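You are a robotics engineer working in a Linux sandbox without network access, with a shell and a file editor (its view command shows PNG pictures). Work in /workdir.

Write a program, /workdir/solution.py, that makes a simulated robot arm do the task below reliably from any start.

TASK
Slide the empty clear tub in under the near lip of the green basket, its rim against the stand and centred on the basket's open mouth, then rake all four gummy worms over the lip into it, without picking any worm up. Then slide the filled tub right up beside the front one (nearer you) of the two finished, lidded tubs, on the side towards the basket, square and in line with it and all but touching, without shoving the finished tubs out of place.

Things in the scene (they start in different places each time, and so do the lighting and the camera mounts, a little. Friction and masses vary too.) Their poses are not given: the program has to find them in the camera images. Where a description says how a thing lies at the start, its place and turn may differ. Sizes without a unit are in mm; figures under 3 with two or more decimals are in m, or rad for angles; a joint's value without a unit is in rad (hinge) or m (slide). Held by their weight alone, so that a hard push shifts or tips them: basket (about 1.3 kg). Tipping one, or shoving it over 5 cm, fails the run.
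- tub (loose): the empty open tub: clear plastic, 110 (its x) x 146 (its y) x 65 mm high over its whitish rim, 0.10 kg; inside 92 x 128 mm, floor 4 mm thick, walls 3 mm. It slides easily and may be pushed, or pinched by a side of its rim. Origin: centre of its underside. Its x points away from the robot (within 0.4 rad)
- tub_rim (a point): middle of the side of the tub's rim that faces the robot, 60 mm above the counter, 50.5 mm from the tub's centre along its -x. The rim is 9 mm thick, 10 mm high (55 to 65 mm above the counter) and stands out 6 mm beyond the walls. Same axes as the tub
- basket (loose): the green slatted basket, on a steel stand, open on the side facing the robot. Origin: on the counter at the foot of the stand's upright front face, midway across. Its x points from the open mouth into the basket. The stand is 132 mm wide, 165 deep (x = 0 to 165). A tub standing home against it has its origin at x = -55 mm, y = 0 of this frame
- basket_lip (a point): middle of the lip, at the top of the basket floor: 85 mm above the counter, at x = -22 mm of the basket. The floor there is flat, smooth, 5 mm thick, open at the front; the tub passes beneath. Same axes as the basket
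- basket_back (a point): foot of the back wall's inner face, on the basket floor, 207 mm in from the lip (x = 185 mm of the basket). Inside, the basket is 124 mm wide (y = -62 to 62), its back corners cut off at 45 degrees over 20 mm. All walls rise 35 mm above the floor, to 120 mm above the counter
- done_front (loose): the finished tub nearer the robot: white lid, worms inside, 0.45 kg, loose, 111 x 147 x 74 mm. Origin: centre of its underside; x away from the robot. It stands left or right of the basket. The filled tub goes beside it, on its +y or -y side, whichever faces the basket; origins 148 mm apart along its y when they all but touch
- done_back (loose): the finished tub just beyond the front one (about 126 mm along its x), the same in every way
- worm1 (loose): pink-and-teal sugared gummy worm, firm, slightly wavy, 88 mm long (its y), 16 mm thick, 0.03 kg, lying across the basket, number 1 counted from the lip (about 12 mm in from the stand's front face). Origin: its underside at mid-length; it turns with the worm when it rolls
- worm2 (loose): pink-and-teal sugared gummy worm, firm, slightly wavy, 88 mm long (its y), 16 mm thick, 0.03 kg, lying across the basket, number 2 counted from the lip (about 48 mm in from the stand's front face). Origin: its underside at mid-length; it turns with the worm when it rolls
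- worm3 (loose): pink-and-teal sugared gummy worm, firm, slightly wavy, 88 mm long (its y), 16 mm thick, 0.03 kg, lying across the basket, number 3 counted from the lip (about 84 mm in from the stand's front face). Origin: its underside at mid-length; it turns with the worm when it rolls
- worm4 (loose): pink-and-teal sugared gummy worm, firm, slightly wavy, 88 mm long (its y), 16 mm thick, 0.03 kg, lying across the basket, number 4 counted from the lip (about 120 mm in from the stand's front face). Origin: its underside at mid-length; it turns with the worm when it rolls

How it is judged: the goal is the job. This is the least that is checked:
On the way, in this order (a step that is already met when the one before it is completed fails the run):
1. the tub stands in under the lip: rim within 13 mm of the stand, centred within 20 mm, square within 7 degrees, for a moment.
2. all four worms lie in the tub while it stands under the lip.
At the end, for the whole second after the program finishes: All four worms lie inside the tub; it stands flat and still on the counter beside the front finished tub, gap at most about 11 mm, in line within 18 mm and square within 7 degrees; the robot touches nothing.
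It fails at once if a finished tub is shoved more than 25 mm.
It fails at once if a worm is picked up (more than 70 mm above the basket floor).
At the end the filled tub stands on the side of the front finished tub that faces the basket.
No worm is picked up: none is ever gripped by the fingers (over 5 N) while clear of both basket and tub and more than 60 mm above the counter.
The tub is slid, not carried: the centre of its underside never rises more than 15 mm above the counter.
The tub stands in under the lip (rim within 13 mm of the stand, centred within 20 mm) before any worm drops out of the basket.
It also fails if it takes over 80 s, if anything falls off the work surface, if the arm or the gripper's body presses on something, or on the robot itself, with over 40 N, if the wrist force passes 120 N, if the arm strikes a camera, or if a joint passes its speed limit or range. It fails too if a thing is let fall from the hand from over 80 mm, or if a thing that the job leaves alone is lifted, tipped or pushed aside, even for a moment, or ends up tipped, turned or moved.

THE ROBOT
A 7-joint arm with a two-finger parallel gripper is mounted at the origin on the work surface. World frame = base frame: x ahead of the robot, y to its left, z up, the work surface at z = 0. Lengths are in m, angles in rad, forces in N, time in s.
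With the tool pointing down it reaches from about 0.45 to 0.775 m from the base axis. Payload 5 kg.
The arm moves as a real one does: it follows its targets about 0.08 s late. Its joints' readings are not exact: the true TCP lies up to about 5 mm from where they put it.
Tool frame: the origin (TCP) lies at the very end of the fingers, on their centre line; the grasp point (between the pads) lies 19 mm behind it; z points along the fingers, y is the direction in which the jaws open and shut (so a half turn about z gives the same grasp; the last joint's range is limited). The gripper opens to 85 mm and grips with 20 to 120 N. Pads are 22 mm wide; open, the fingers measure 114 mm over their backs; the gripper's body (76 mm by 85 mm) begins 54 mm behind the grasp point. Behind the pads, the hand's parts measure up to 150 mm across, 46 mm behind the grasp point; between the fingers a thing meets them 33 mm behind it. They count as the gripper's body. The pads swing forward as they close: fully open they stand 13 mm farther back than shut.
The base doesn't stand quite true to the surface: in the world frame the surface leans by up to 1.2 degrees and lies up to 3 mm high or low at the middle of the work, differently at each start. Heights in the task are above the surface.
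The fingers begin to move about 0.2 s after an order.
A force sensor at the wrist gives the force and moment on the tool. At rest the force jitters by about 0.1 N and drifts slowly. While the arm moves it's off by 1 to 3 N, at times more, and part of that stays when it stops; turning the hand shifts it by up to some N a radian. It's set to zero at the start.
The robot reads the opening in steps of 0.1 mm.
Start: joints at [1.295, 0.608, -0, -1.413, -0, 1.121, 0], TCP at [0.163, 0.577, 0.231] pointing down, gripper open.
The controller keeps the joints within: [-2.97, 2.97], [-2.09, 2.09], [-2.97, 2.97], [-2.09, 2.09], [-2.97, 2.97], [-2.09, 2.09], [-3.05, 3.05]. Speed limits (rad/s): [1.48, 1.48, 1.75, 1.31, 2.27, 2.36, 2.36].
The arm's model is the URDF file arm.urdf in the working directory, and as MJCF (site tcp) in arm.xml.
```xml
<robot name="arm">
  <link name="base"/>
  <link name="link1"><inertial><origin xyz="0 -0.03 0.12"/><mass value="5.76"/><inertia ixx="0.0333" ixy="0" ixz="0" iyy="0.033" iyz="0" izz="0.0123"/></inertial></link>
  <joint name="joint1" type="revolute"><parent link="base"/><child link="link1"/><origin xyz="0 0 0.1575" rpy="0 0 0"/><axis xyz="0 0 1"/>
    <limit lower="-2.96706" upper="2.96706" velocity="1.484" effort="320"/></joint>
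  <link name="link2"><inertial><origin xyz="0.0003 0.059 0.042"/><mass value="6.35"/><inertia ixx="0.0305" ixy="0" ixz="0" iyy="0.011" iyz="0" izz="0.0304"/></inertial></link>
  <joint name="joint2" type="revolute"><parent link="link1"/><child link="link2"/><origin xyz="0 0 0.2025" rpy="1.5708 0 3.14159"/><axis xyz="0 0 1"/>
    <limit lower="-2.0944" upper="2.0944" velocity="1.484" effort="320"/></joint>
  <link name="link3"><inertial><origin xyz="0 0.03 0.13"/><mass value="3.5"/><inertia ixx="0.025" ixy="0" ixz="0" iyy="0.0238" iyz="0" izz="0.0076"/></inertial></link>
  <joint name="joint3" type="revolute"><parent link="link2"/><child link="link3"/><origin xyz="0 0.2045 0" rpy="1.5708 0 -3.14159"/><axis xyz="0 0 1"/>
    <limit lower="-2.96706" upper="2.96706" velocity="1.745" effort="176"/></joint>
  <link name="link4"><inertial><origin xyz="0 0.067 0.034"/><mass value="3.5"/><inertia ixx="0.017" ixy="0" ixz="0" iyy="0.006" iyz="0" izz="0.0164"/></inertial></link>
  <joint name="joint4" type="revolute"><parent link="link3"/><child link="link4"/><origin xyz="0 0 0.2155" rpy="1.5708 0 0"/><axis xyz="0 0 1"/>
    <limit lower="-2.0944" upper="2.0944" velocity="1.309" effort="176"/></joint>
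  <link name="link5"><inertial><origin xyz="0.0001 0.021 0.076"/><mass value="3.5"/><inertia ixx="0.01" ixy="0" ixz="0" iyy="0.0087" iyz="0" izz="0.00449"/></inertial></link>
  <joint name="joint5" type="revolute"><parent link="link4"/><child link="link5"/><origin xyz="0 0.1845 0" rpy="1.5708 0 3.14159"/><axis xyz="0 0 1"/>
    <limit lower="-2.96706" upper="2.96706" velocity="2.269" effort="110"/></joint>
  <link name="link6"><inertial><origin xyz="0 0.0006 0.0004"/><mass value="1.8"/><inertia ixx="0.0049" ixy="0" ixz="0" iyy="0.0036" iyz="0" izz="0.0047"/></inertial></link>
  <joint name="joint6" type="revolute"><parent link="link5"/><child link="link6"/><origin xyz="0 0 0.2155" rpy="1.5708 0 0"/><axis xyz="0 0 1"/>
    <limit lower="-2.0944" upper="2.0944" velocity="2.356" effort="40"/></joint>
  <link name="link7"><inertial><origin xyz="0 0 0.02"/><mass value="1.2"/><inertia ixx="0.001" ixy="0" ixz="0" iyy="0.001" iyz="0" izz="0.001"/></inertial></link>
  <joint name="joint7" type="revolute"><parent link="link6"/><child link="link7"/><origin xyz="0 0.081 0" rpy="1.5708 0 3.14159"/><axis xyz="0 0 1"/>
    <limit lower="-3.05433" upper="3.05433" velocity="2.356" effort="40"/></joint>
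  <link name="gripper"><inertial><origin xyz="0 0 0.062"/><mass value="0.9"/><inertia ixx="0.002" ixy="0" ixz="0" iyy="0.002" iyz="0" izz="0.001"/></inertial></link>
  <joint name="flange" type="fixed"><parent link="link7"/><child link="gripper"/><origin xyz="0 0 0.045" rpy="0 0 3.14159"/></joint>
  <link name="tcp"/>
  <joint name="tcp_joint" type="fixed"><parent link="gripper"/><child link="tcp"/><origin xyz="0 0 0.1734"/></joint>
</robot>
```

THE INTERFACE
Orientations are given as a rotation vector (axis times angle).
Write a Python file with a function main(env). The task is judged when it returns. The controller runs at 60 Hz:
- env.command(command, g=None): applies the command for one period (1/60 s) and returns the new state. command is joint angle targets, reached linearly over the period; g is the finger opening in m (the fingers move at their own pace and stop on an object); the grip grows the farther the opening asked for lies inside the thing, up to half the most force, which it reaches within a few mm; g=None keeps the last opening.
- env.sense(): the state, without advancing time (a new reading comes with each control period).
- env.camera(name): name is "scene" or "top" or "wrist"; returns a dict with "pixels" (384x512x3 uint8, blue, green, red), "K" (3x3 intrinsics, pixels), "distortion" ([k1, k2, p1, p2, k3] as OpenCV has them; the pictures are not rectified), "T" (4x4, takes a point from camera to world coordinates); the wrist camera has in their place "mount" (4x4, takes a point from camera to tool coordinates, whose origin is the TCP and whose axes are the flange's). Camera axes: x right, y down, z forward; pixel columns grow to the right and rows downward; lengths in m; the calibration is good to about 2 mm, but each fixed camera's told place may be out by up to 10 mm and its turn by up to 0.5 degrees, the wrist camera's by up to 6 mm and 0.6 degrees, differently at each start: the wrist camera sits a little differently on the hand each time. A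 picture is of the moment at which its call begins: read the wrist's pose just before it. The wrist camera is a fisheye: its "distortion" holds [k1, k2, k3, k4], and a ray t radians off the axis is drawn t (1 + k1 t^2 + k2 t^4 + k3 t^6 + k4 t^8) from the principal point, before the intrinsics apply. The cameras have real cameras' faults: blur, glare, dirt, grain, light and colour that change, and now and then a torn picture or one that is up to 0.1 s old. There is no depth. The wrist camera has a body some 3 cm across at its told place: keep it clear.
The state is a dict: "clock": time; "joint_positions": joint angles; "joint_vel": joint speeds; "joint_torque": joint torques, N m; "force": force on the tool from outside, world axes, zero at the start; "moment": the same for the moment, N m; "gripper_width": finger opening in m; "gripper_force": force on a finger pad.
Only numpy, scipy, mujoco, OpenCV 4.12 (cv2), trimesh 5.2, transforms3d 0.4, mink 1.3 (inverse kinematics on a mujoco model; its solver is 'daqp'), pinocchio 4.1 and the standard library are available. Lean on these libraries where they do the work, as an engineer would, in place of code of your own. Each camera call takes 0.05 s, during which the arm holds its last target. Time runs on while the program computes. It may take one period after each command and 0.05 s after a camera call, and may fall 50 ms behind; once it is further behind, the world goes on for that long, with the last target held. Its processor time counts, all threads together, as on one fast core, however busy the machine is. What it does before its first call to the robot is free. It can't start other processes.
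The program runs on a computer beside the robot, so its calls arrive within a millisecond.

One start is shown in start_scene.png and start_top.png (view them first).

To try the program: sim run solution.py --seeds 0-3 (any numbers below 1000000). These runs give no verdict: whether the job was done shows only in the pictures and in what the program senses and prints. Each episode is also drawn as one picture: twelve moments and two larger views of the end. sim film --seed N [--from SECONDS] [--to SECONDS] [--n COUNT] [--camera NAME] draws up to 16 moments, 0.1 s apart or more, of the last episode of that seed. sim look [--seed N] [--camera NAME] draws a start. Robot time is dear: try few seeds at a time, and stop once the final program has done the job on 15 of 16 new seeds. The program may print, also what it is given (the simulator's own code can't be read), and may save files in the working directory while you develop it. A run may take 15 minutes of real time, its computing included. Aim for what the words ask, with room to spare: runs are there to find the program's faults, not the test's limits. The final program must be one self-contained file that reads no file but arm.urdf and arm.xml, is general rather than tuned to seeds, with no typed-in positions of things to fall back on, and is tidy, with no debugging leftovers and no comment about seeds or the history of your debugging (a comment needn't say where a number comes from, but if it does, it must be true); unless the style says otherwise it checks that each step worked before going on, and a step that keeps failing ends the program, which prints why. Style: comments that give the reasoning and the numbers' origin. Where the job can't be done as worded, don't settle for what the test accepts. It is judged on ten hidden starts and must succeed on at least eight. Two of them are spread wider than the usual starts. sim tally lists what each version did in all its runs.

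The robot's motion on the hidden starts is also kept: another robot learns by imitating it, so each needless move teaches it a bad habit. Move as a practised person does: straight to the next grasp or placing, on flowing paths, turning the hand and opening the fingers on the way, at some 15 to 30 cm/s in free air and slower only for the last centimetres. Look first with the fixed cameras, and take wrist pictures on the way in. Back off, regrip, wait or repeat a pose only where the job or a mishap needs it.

```bash
cd /workdir; ls -la; cat arm.xml; sim --help; nproc
```

View /workdir/start_scene.png

View /workdir/start_top.png

```text
total 600
drwxr-xr-x  3 agent agent   4096 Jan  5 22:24 .
drwxr-xr-x 23 root  root    4096 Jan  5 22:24 ..
-rw-r--r--  1 agent agent   3293 Jan  1  1970 arm.urdf
-rw-r--r--  1 agent agent   2247 Jan  1  1970 arm.xml
drwxr-xr-x  2 agent agent   4096 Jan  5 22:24 pics
-rw-r--r--  1 agent agent 271479 Jan  1  1970 start_scene.png
-rw-r--r--  1 agent agent 316574 Jan  1  1970 start_top.png
<mujoco model="arm">
  <compiler angle="radian" eulerseq="XYZ"/>
  <worldbody>
    <body name="link1" pos="0 0 0.1575" euler="0 0 0">
      <joint name="joint1" axis="0 0 1" range="-2.96706 2.96706" armature="6.59"/>
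      <inertial pos="0 -0.03 0.12" mass="5.76" fullinertia="0.0333 0.033 0.0123 0 0 0"/>
      <body name="link2" pos="0 0 0.2025" euler="1.5708 0 3.14159">
        <joint name="joint2" axis="0 0 1" range="-2.0944 2.0944" armature="6.58"/>
        <inertial pos="0.0003 0.059 0.042" mass="6.35" fullinertia="0.0305 0.011 0.0304 0 0 0"/>
        <body name="link3" pos="0 0.2045 0" euler="1.5708 0 -3.14159">
          <joint name="joint3" axis="0 0 1" range="-2.96706 2.96706" armature="3.12"/>
          <inertial pos="0 0.03 0.13" mass="3.5" fullinertia="0.025 0.0238 0.0076 0 0 0"/>
          <body name="link4" pos="0 0 0.2155" euler="1.5708 0 0">
            <joint name="joint4" axis="0 0 1" range="-2.0944 2.0944" armature="3.12"/>
            <inertial pos="0 0.067 0.034" mass="3.5" fullinertia="0.017 0.006 0.0164 0 0 0"/>
            <body name="link5" pos="0 0.1845 0" euler="1.5708 0 3.14159">
              <joint name="joint5" axis="0 0 1" range="-2.96706 2.96706" armature="1.76"/>
              <inertial pos="0.0001 0.021 0.076" mass="3.5" fullinertia="0.01 0.0087 0.00449 0 0 0"/>
              <body name="link6" pos="0 0 0.2155" euler="1.5708 0 0">
                <joint name="joint6" axis="0 0 1" range="-2.0944 2.0944" armature="0.512"/>
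                <inertial pos="0 0.0006 0.0004" mass="1.8" fullinertia="0.0049 0.0036 0.0047 0 0 0"/>
                <body name="link7" pos="0 0.081 0" euler="1.5708 0 3.14159">
                  <joint name="joint7" axis="0 0 1" range="-3.05433 3.05433" armature="0.504"/>
                  <inertial pos="0 0 0.02" mass="1.2" fullinertia="0.001 0.001 0.001 0 0 0"/>
                  <body name="gripper" pos="0 0 0.045" euler="0 0 3.14159">
                    <inertial pos="0 0 0.062" mass="0.9" diaginertia="0.002 0.002 0.001"/>
                    <site name="tcp" pos="0 0 0.1734"/>
                  </body>
                </body>
              </body>
            </body>
          </body>
        </body>
      </body>
    </body>
  </worldbody>
</mujoco>usage: sim [-h] {run,look,film,tally} ...

positional arguments:
  {run,look,film,tally}

options:
  -h, --help            show this help message and exit
4
```

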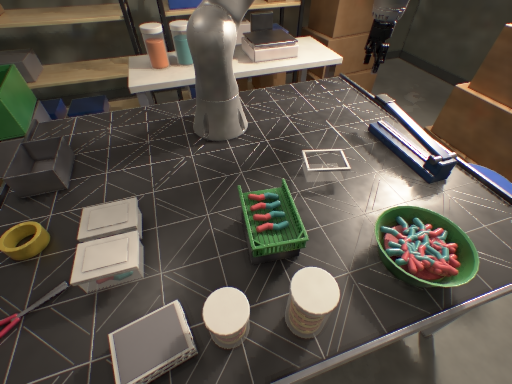

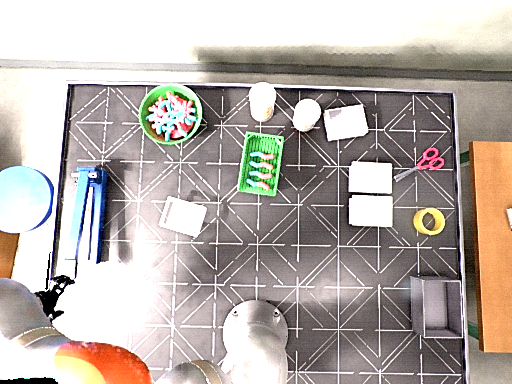

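```bash
cd /workdir; for c in run look film tally; do sim $c --help; done; ls pics; sim look --seed 1; sim look --seed 2 --camera wrist; ls pics; python -c "import matplotlib; print('mpl')"
```

```text
usage: sim run [-h] [--seeds SEEDS] [--film] program

positional arguments:
  program

options:
  -h, --help     show this help message and exit
  --seeds SEEDS
  --film
usage: sim look [-h] [--seed SEED] [--camera CAMERA]

options:
  -h, --help       show this help message and exit
  --seed SEED
  --camera CAMERA
usage: sim film [-h] [--seed SEED] [--from START] [--to STOP] [--n N]
                [--camera CAMERA]

options:
  -h, --help       show this help message and exit
  --seed SEED
  --from START
  --to STOP
  --n N
  --camera CAMERA
usage: sim tally [-h] [program]

positional arguments:
  program

options:
  -h, --help  show this help message and exit
picture: /workdir/pics/look_1.png
picture: /workdir/pics/look_2.png
look_1.png
look_2.png
Traceback (most recent call last):
  File "<string>", line 1, in <module>
    import matplotlib; print('mpl')
    ^^^^^^^^^^^^^^^^^
ModuleNotFoundError: No module named 'matplotlib'
```

View /workdir/pics/look_1.png

View /workdir/pics/look_2.png

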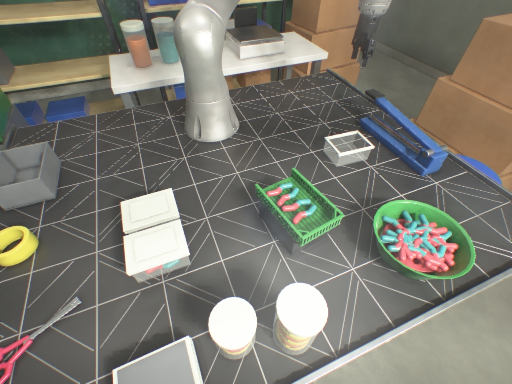

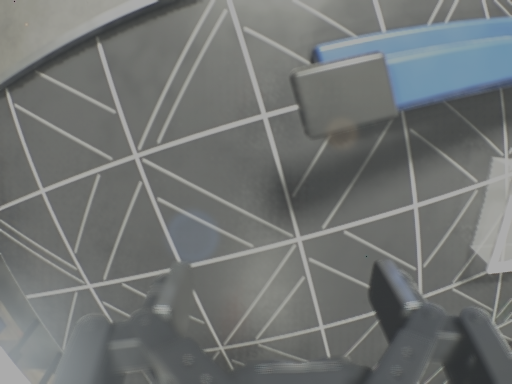

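```bash
cd /workdir; mkdir -p data; cat > cap.py <<'E'
import pickle, numpy as np, os, time
def main(env):
    d={'state':env.sense()}
    for n in ('top','scene','wrist'):
        d[n]=[env.camera(n) for _ in range(3)]
    k=len([f for f in os.listdir('/workdir/data') if f.startswith('s')])
    key=int(abs(d['top'][0]['T'][0][3])*1e8)
    pickle.dump(d,open(f'/workdir/data/s_{key}.pkl','wb'))
    np.set_printoptions(precision=4,suppress=True)
    print('KEY',key)
    print(d['state']['joint_positions'])
E
time sim run cap.py --seeds 0-11; ls data pics
```

```text
seed 0: ran (1.75 s)
  peaks (forces smoothed over 0.04 s; joint_speed as a share of its limit): {'wrist_N': 0.03, 'joint_speed': 0.0}
  printed:
    KEY 37710424
    [ 1.295   0.6078  0.     -1.4132  0.      1.1206  0.    ]
seed 1: ran (1.75 s)
  peaks (forces smoothed over 0.04 s; joint_speed as a share of its limit): {'wrist_N': 0.03, 'joint_speed': 0.0}
  printed:
    KEY 37462733
    [ 1.295   0.6078  0.     -1.4132  0.      1.1206 -0.    ]
seed 2: ran (1.75 s)
  peaks (forces smoothed over 0.04 s; joint_speed as a share of its limit): {'wrist_N': 0.03, 'joint_speed': 0.0}
  printed:
    KEY 36480780
    [ 1.295   0.6078  0.     -1.4132 -0.      1.1206  0.    ]
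seed 3: ran (1.75 s)
  peaks (forces smoothed over 0.04 s; joint_speed as a share of its limit): {'wrist_N': 0.03, 'joint_speed': 0.0}
  printed:
    KEY 35717154
    [ 1.295   0.6078 -0.     -1.4132  0.      1.1206  0.    ]
seed 4: ran (1.75 s)
  peaks (forces smoothed over 0.04 s; joint_speed as a share of its limit): {'wrist_N': 0.03, 'joint_speed': 0.0}
  printed:
    KEY 37061352
    [ 1.295   0.6078  0.     -1.4132  0.      1.1206 -0.    ]
seed 5: ran (1.75 s)
  peaks (forces smoothed over 0.04 s; joint_speed as a share of its limit): {'wrist_N': 0.03, 'joint_speed': 0.0}
  printed:
    KEY 36671148
    [ 1.295   0.6078  0.     -1.4132  0.      1.1206 -0.    ]
seed 6: ran (1.75 s)
  peaks (forces smoothed over 0.04 s; joint_speed as a share of its limit): {'wrist_N': 0.02, 'joint_speed': 0.0}
  printed:
    KEY 40916182
    [ 1.295   0.6078  0.     -1.4132 -0.      1.1206 -0.    ]
seed 7: ran (1.75 s)
  peaks (forces smoothed over 0.04 s; joint_speed as a share of its limit): {'wrist_N': 0.02, 'joint_speed': 0.0}
  printed:
    KEY 33863794
    [ 1.295   0.6078  0.     -1.4132  0.      1.1206 -0.    ]
seed 8: ran (1.75 s)
  peaks (forces smoothed over 0.04 s; joint_speed as a share of its limit): {'wrist_N': 0.03, 'joint_speed': 0.0}
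  printed:
    KEY 39673134
    [ 1.295   0.6078 -0.     -1.4132  0.      1.1206  0.    ]
seed 9: ran (1.75 s)
  peaks (forces smoothed over 0.04 s; joint_speed as a share of its limit): {'wrist_N': 0.03, 'joint_speed': 0.0}
  printed:
    KEY 38584303
    [ 1.295   0.6078  0.     -1.4132 -0.      1.1206  0.    ]
seed 10: ran (1.75 s)
  peaks (forces smoothed over 0.04 s; joint_speed as a share of its limit): {'wrist_N': 0.02, 'joint_speed': 0.0}
  printed:
    KEY 41031640
    [ 1.295   0.6078  0.     -1.4132  0.      1.1206 -0.    ]
seed 11: ran (1.75 s)
  peaks (forces smoothed over 0.04 s; joint_speed as a share of its limit): {'wrist_N': 0.03, 'joint_speed': 0.0}
  printed:
    KEY 35145210
    [ 1.295   0.6078 -0.     -1.4132  0.      1.1206 -0.    ]
12 run
data:
s_33863794.pkl
s_35145210.pkl
s_35717154.pkl
s_36480780.pkl
s_36671148.pkl
s_37061352.pkl
s_37462733.pkl
s_37710424.pkl
s_38584303.pkl
s_39673134.pkl
s_40916182.pkl
s_41031640.pkl

pics:
look_1.png
look_2.png

real	0m21.946s
user	0m0.016s
sys	0m0.008s
```

```bash
cd /workdir/data; i=0; for k in 37710424 37462733 36480780 35717154 37061352 36671148 40916182 33863794 39673134 38584303 41031640 35145210; do mv s_$k.pkl start$i.pkl; i=$((i+1)); done; cd ..; cat > v1.py <<'E'
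import pickle,numpy as np,cv2
np.set_printoptions(precision=4,suppress=True)
D=[pickle.load(open(f'data/start{i}.pkl','rb')) for i in range(12)]
for d in D[:2]:
    for n in ('top','scene','wrist'):
        print(n,{k:np.array(v) for k,v in d[n][0].items() if k!='pixels'})
print(D[0]['state'])
for n in ('top','scene','wrist'):
    cv2.imwrite(f'pics/all_{n}.png',np.vstack([np.hstack([D[r*3+c][n][0]['pixels'] for c in range(3)]) for r in range(4)]))
E
python v1.py
```

View /workdir/pics/all_top.png

View /workdir/pics/all_scene.png

View /workdir/pics/all_wrist.png

```text
top {'K': array([[313.576,   0.   , 259.348],
       [  0.   , 313.208, 194.332],
       [  0.   ,   0.   ,   1.   ]]), 'distortion': array([-0.0529,  0.0582,  0.0001,  0.0002, -0.0191]), 'T': array([[-0.0102, -0.9923,  0.1231,  0.3771],
       [-0.9999,  0.0113,  0.0081, -0.0334],
       [-0.0095, -0.123 , -0.9924,  1.2147],
       [ 0.    ,  0.    ,  0.    ,  1.    ]])}
scene {'K': array([[263.04,   0.  , 255.5 ],
       [  0.  , 263.04, 191.5 ],
       [  0.  ,   0.  ,   1.  ]]), 'distortion': array([-0.0076,  0.0103,  0.    ,  0.    ,  0.    ]), 'T': array([[ 0.3379,  0.7123, -0.6152,  0.996 ],
       [ 0.941 , -0.2445,  0.2338, -0.1979],
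       [ 0.0161, -0.6579, -0.7529,  0.6829],
       [ 0.    ,  0.    ,  0.    ,  1.    ]])}
wrist {'K': array([[335.44,   0.  , 255.5 ],
       [  0.  , 335.2 , 191.5 ],
       [  0.  ,   0.  ,   1.  ]]), 'distortion': array([-0.012,  0.   ,  0.   ,  0.   ]), 'mount': array([[-0.0005, -0.9474, -0.3202,  0.0825],
       [ 1.    , -0.0004, -0.0002, -0.0116],
       [ 0.    , -0.3202,  0.9474, -0.1423],
       [ 0.    ,  0.    ,  0.    ,  1.    ]])}
top {'K': array([[313.576,   0.   , 259.348],
       [  0.   , 313.208, 194.332],
       [  0.   ,   0.   ,   1.   ]]), 'distortion': array([-0.0529,  0.0582,  0.0001,  0.0002, -0.0191]), 'T': array([[-0.02  , -0.993 ,  0.1164,  0.3746],
       [-0.9998,  0.0204,  0.0022, -0.0064],
       [-0.0046, -0.1164, -0.9932,  1.2322],
       [ 0.    ,  0.    ,  0.    ,  1.    ]])}
scene {'K': array([[263.04,   0.  , 255.5 ],
       [  0.  , 263.04, 191.5 ],
       [  0.  ,   0.  ,   1.  ]]), 'distortion': array([-0.0076,  0.0103,  0.    ,  0.    ,  0.    ]), 'T': array([[ 0.3825,  0.6658, -0.6406,  1.0108],
       [ 0.9239, -0.2744,  0.2666, -0.2098],
       [ 0.0017, -0.6939, -0.7201,  0.6321],
       [ 0.    ,  0.    ,  0.    ,  1.    ]])}
wrist {'K': array([[335.44,   0.  , 255.5 ],
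       [  0.  , 335.2 , 191.5 ],
       [  0.  ,   0.  ,   1.  ]]), 'distortion': array([-0.012,  0.   ,  0.   ,  0.   ]), 'mount': array([[-0.0005, -0.9474, -0.3202,  0.0825],
       [ 1.    , -0.0004, -0.0002, -0.0116],
       [ 0.    , -0.3202,  0.9474, -0.1423],
       [ 0.    ,  0.    ,  0.    ,  1.    ]])}
{'clock': 0.0, 'joint_positions': array([ 1.295 ,  0.6078,  0.    , -1.4132,  0.    ,  1.1206,  0.    ]), 'joint_vel': array([-0.0015, -0.0006, -0.0012,  0.    ,  0.0008,  0.0023,  0.0003]), 'joint_torque': array([ -0.2789, -58.477 ,  -0.5814,  23.6888,  -0.6392,   0.0459,
         0.0561]), 'force': array([0., 0., 0.]), 'moment': array([-0.002 , -0.0013, -0.0029]), 'gripper_force': 0.0, 'gripper_width': 0.085426}
```

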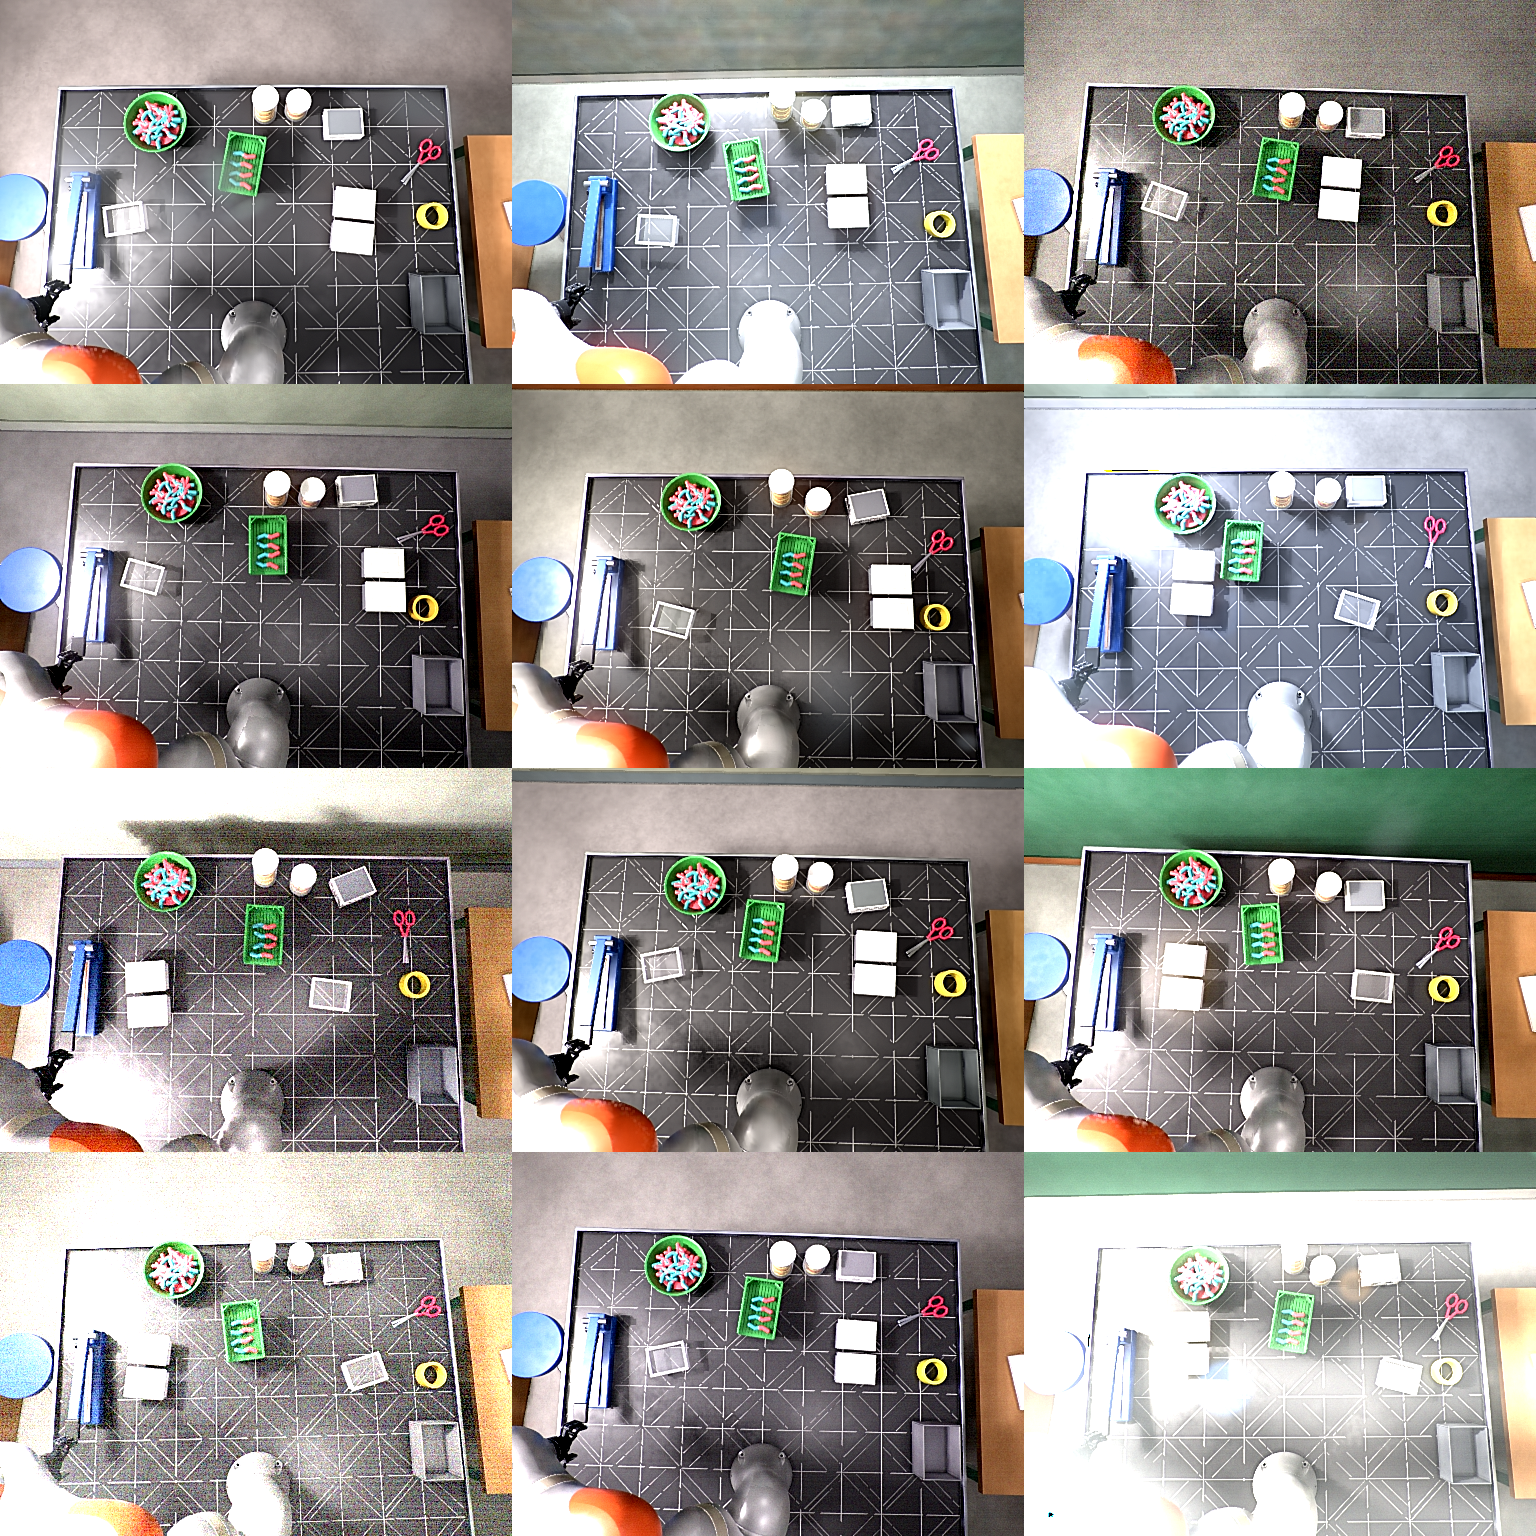

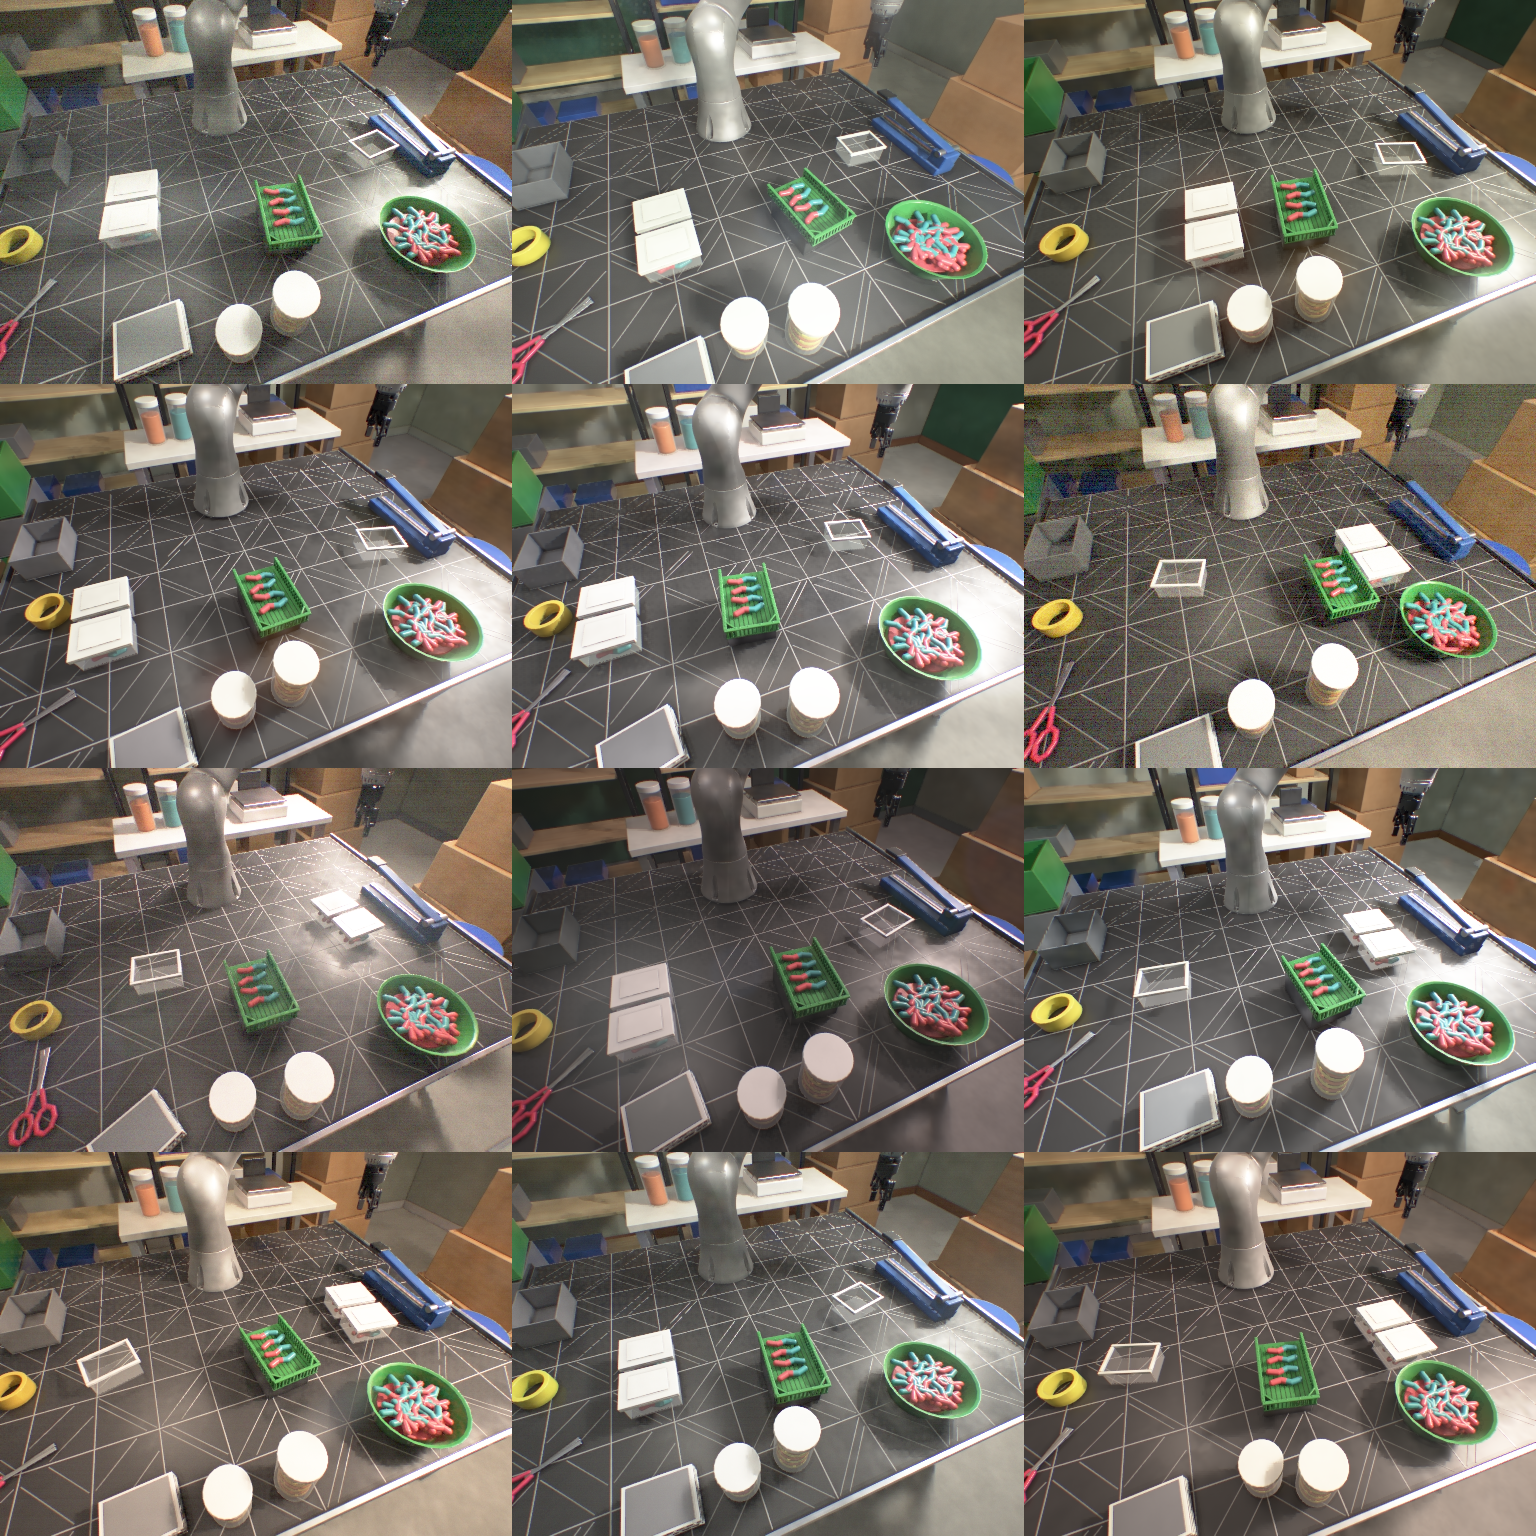

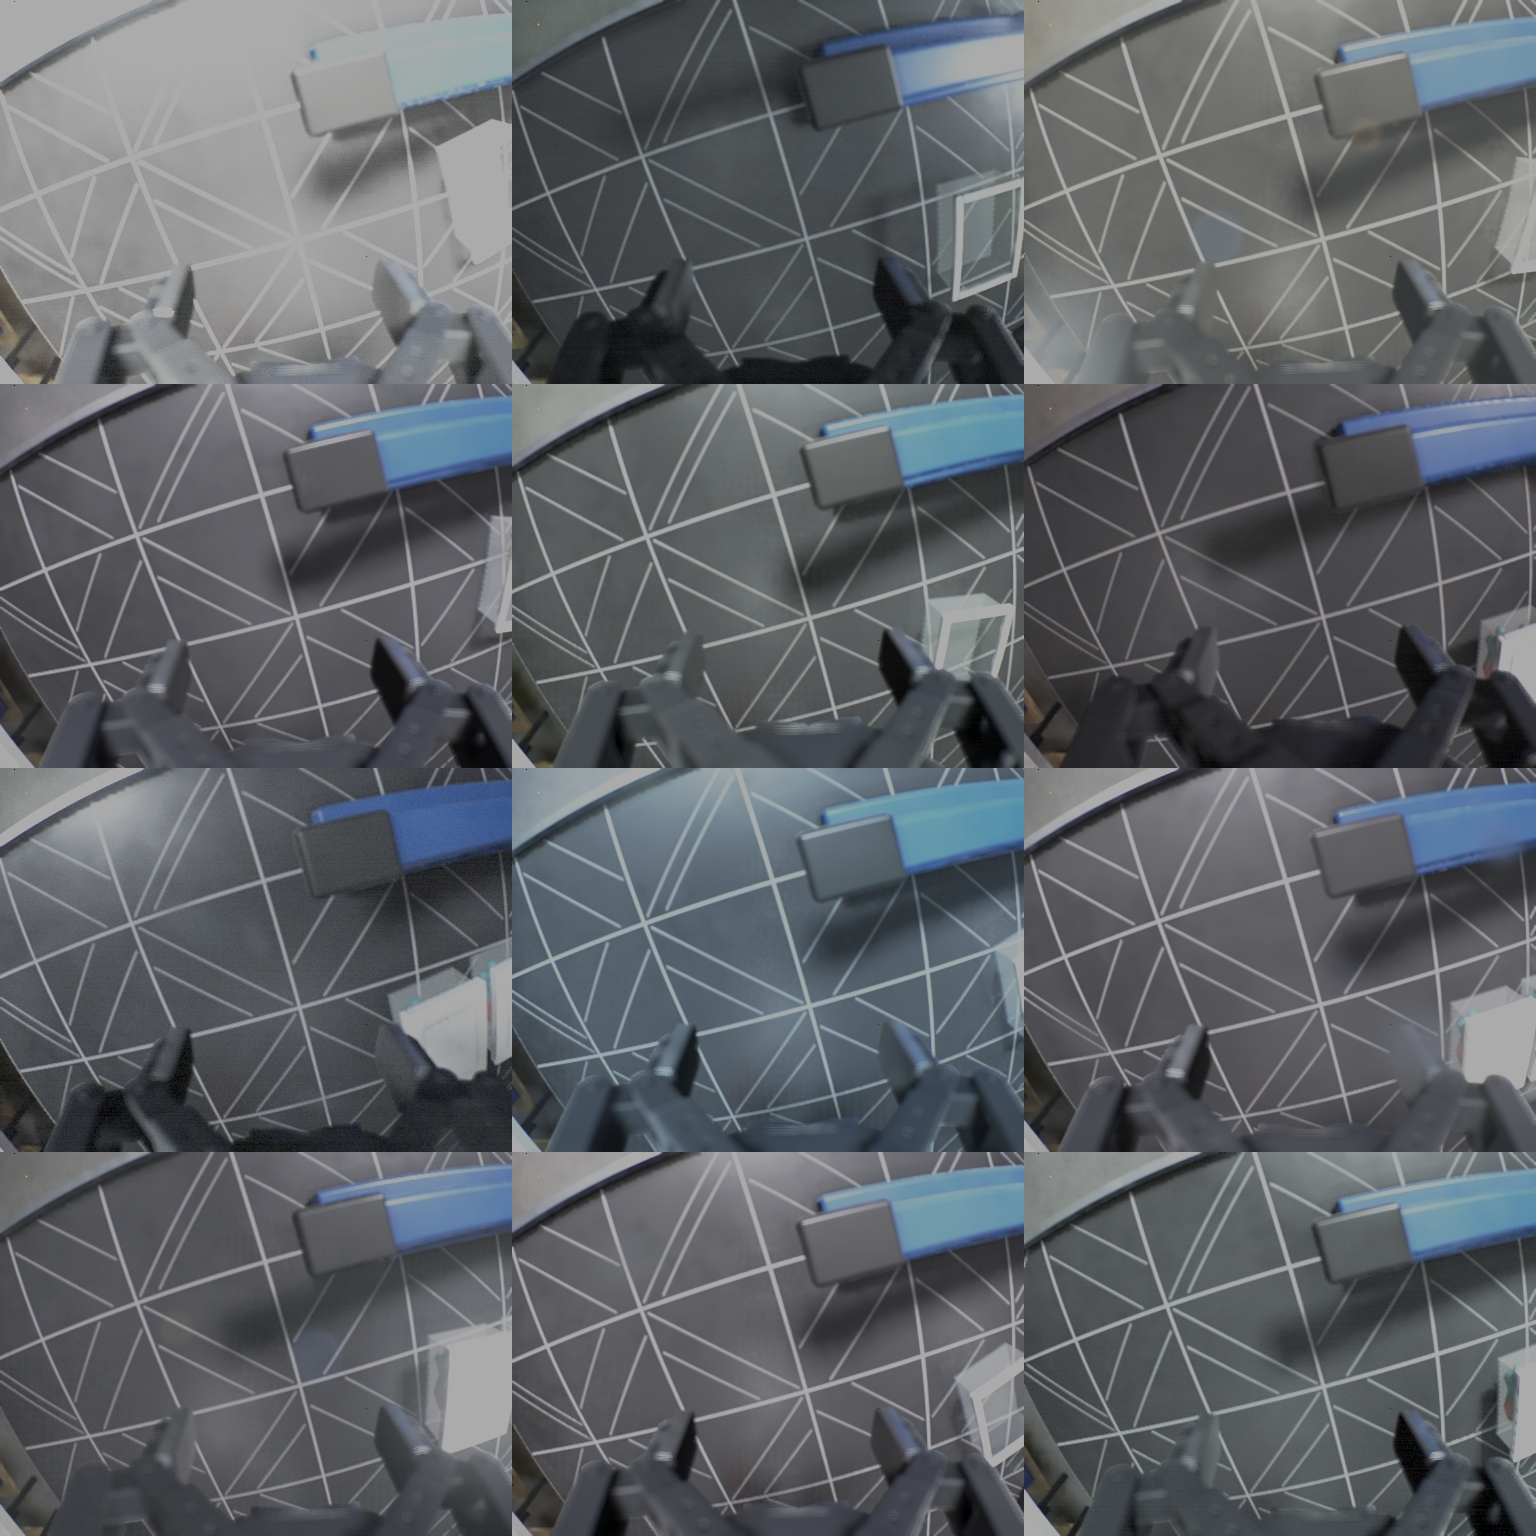

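```bash
cd /workdir; cat > v2.py <<'E'
import pickle,numpy as np,cv2,sys
def proj(c,P):
    T=np.array(c['T']);pc=(P-T[:3,3])@T[:3,:3]
    return cv2.projectPoints(pc.reshape(-1,3),np.zeros(3),np.zeros(3),np.array(c['K']),np.array(c['distortion']))[0].reshape(P.shape[:-1]+(2,))
def rect(c,z,img):
    xs=np.arange(.9,.25,-.0015);ys=np.arange(.6,-.6,-.0015)
    X,Y=np.meshgrid(xs,ys,indexing='ij');uv=proj(c,np.stack([X,Y,X*0+z],-1)).astype('f4')
    o=cv2.remap(img,uv[...,0],uv[...,1],cv2.INTER_CUBIC)
    for x in np.arange(.3,.9,.1):
        for y in np.arange(-.5,.6,.1): cv2.circle(o,(int((.6-y)/.0015),int((.9-x)/.0015)),2,(0,0,255),-1)
    return o
rows=[]
for i in (2,5,6,11):
    d=pickle.load(open(f'data/start{i}.pkl','rb'))
    rows.append(np.hstack([rect(d[n][0],.07,np.median([c['pixels'] for c in d[n]],0).astype('u1')) for n in('top','scene')]))
cv2.imwrite('pics/r.png',np.vstack(rows))
E
python v2.py
```

View /workdir/pics/r.png

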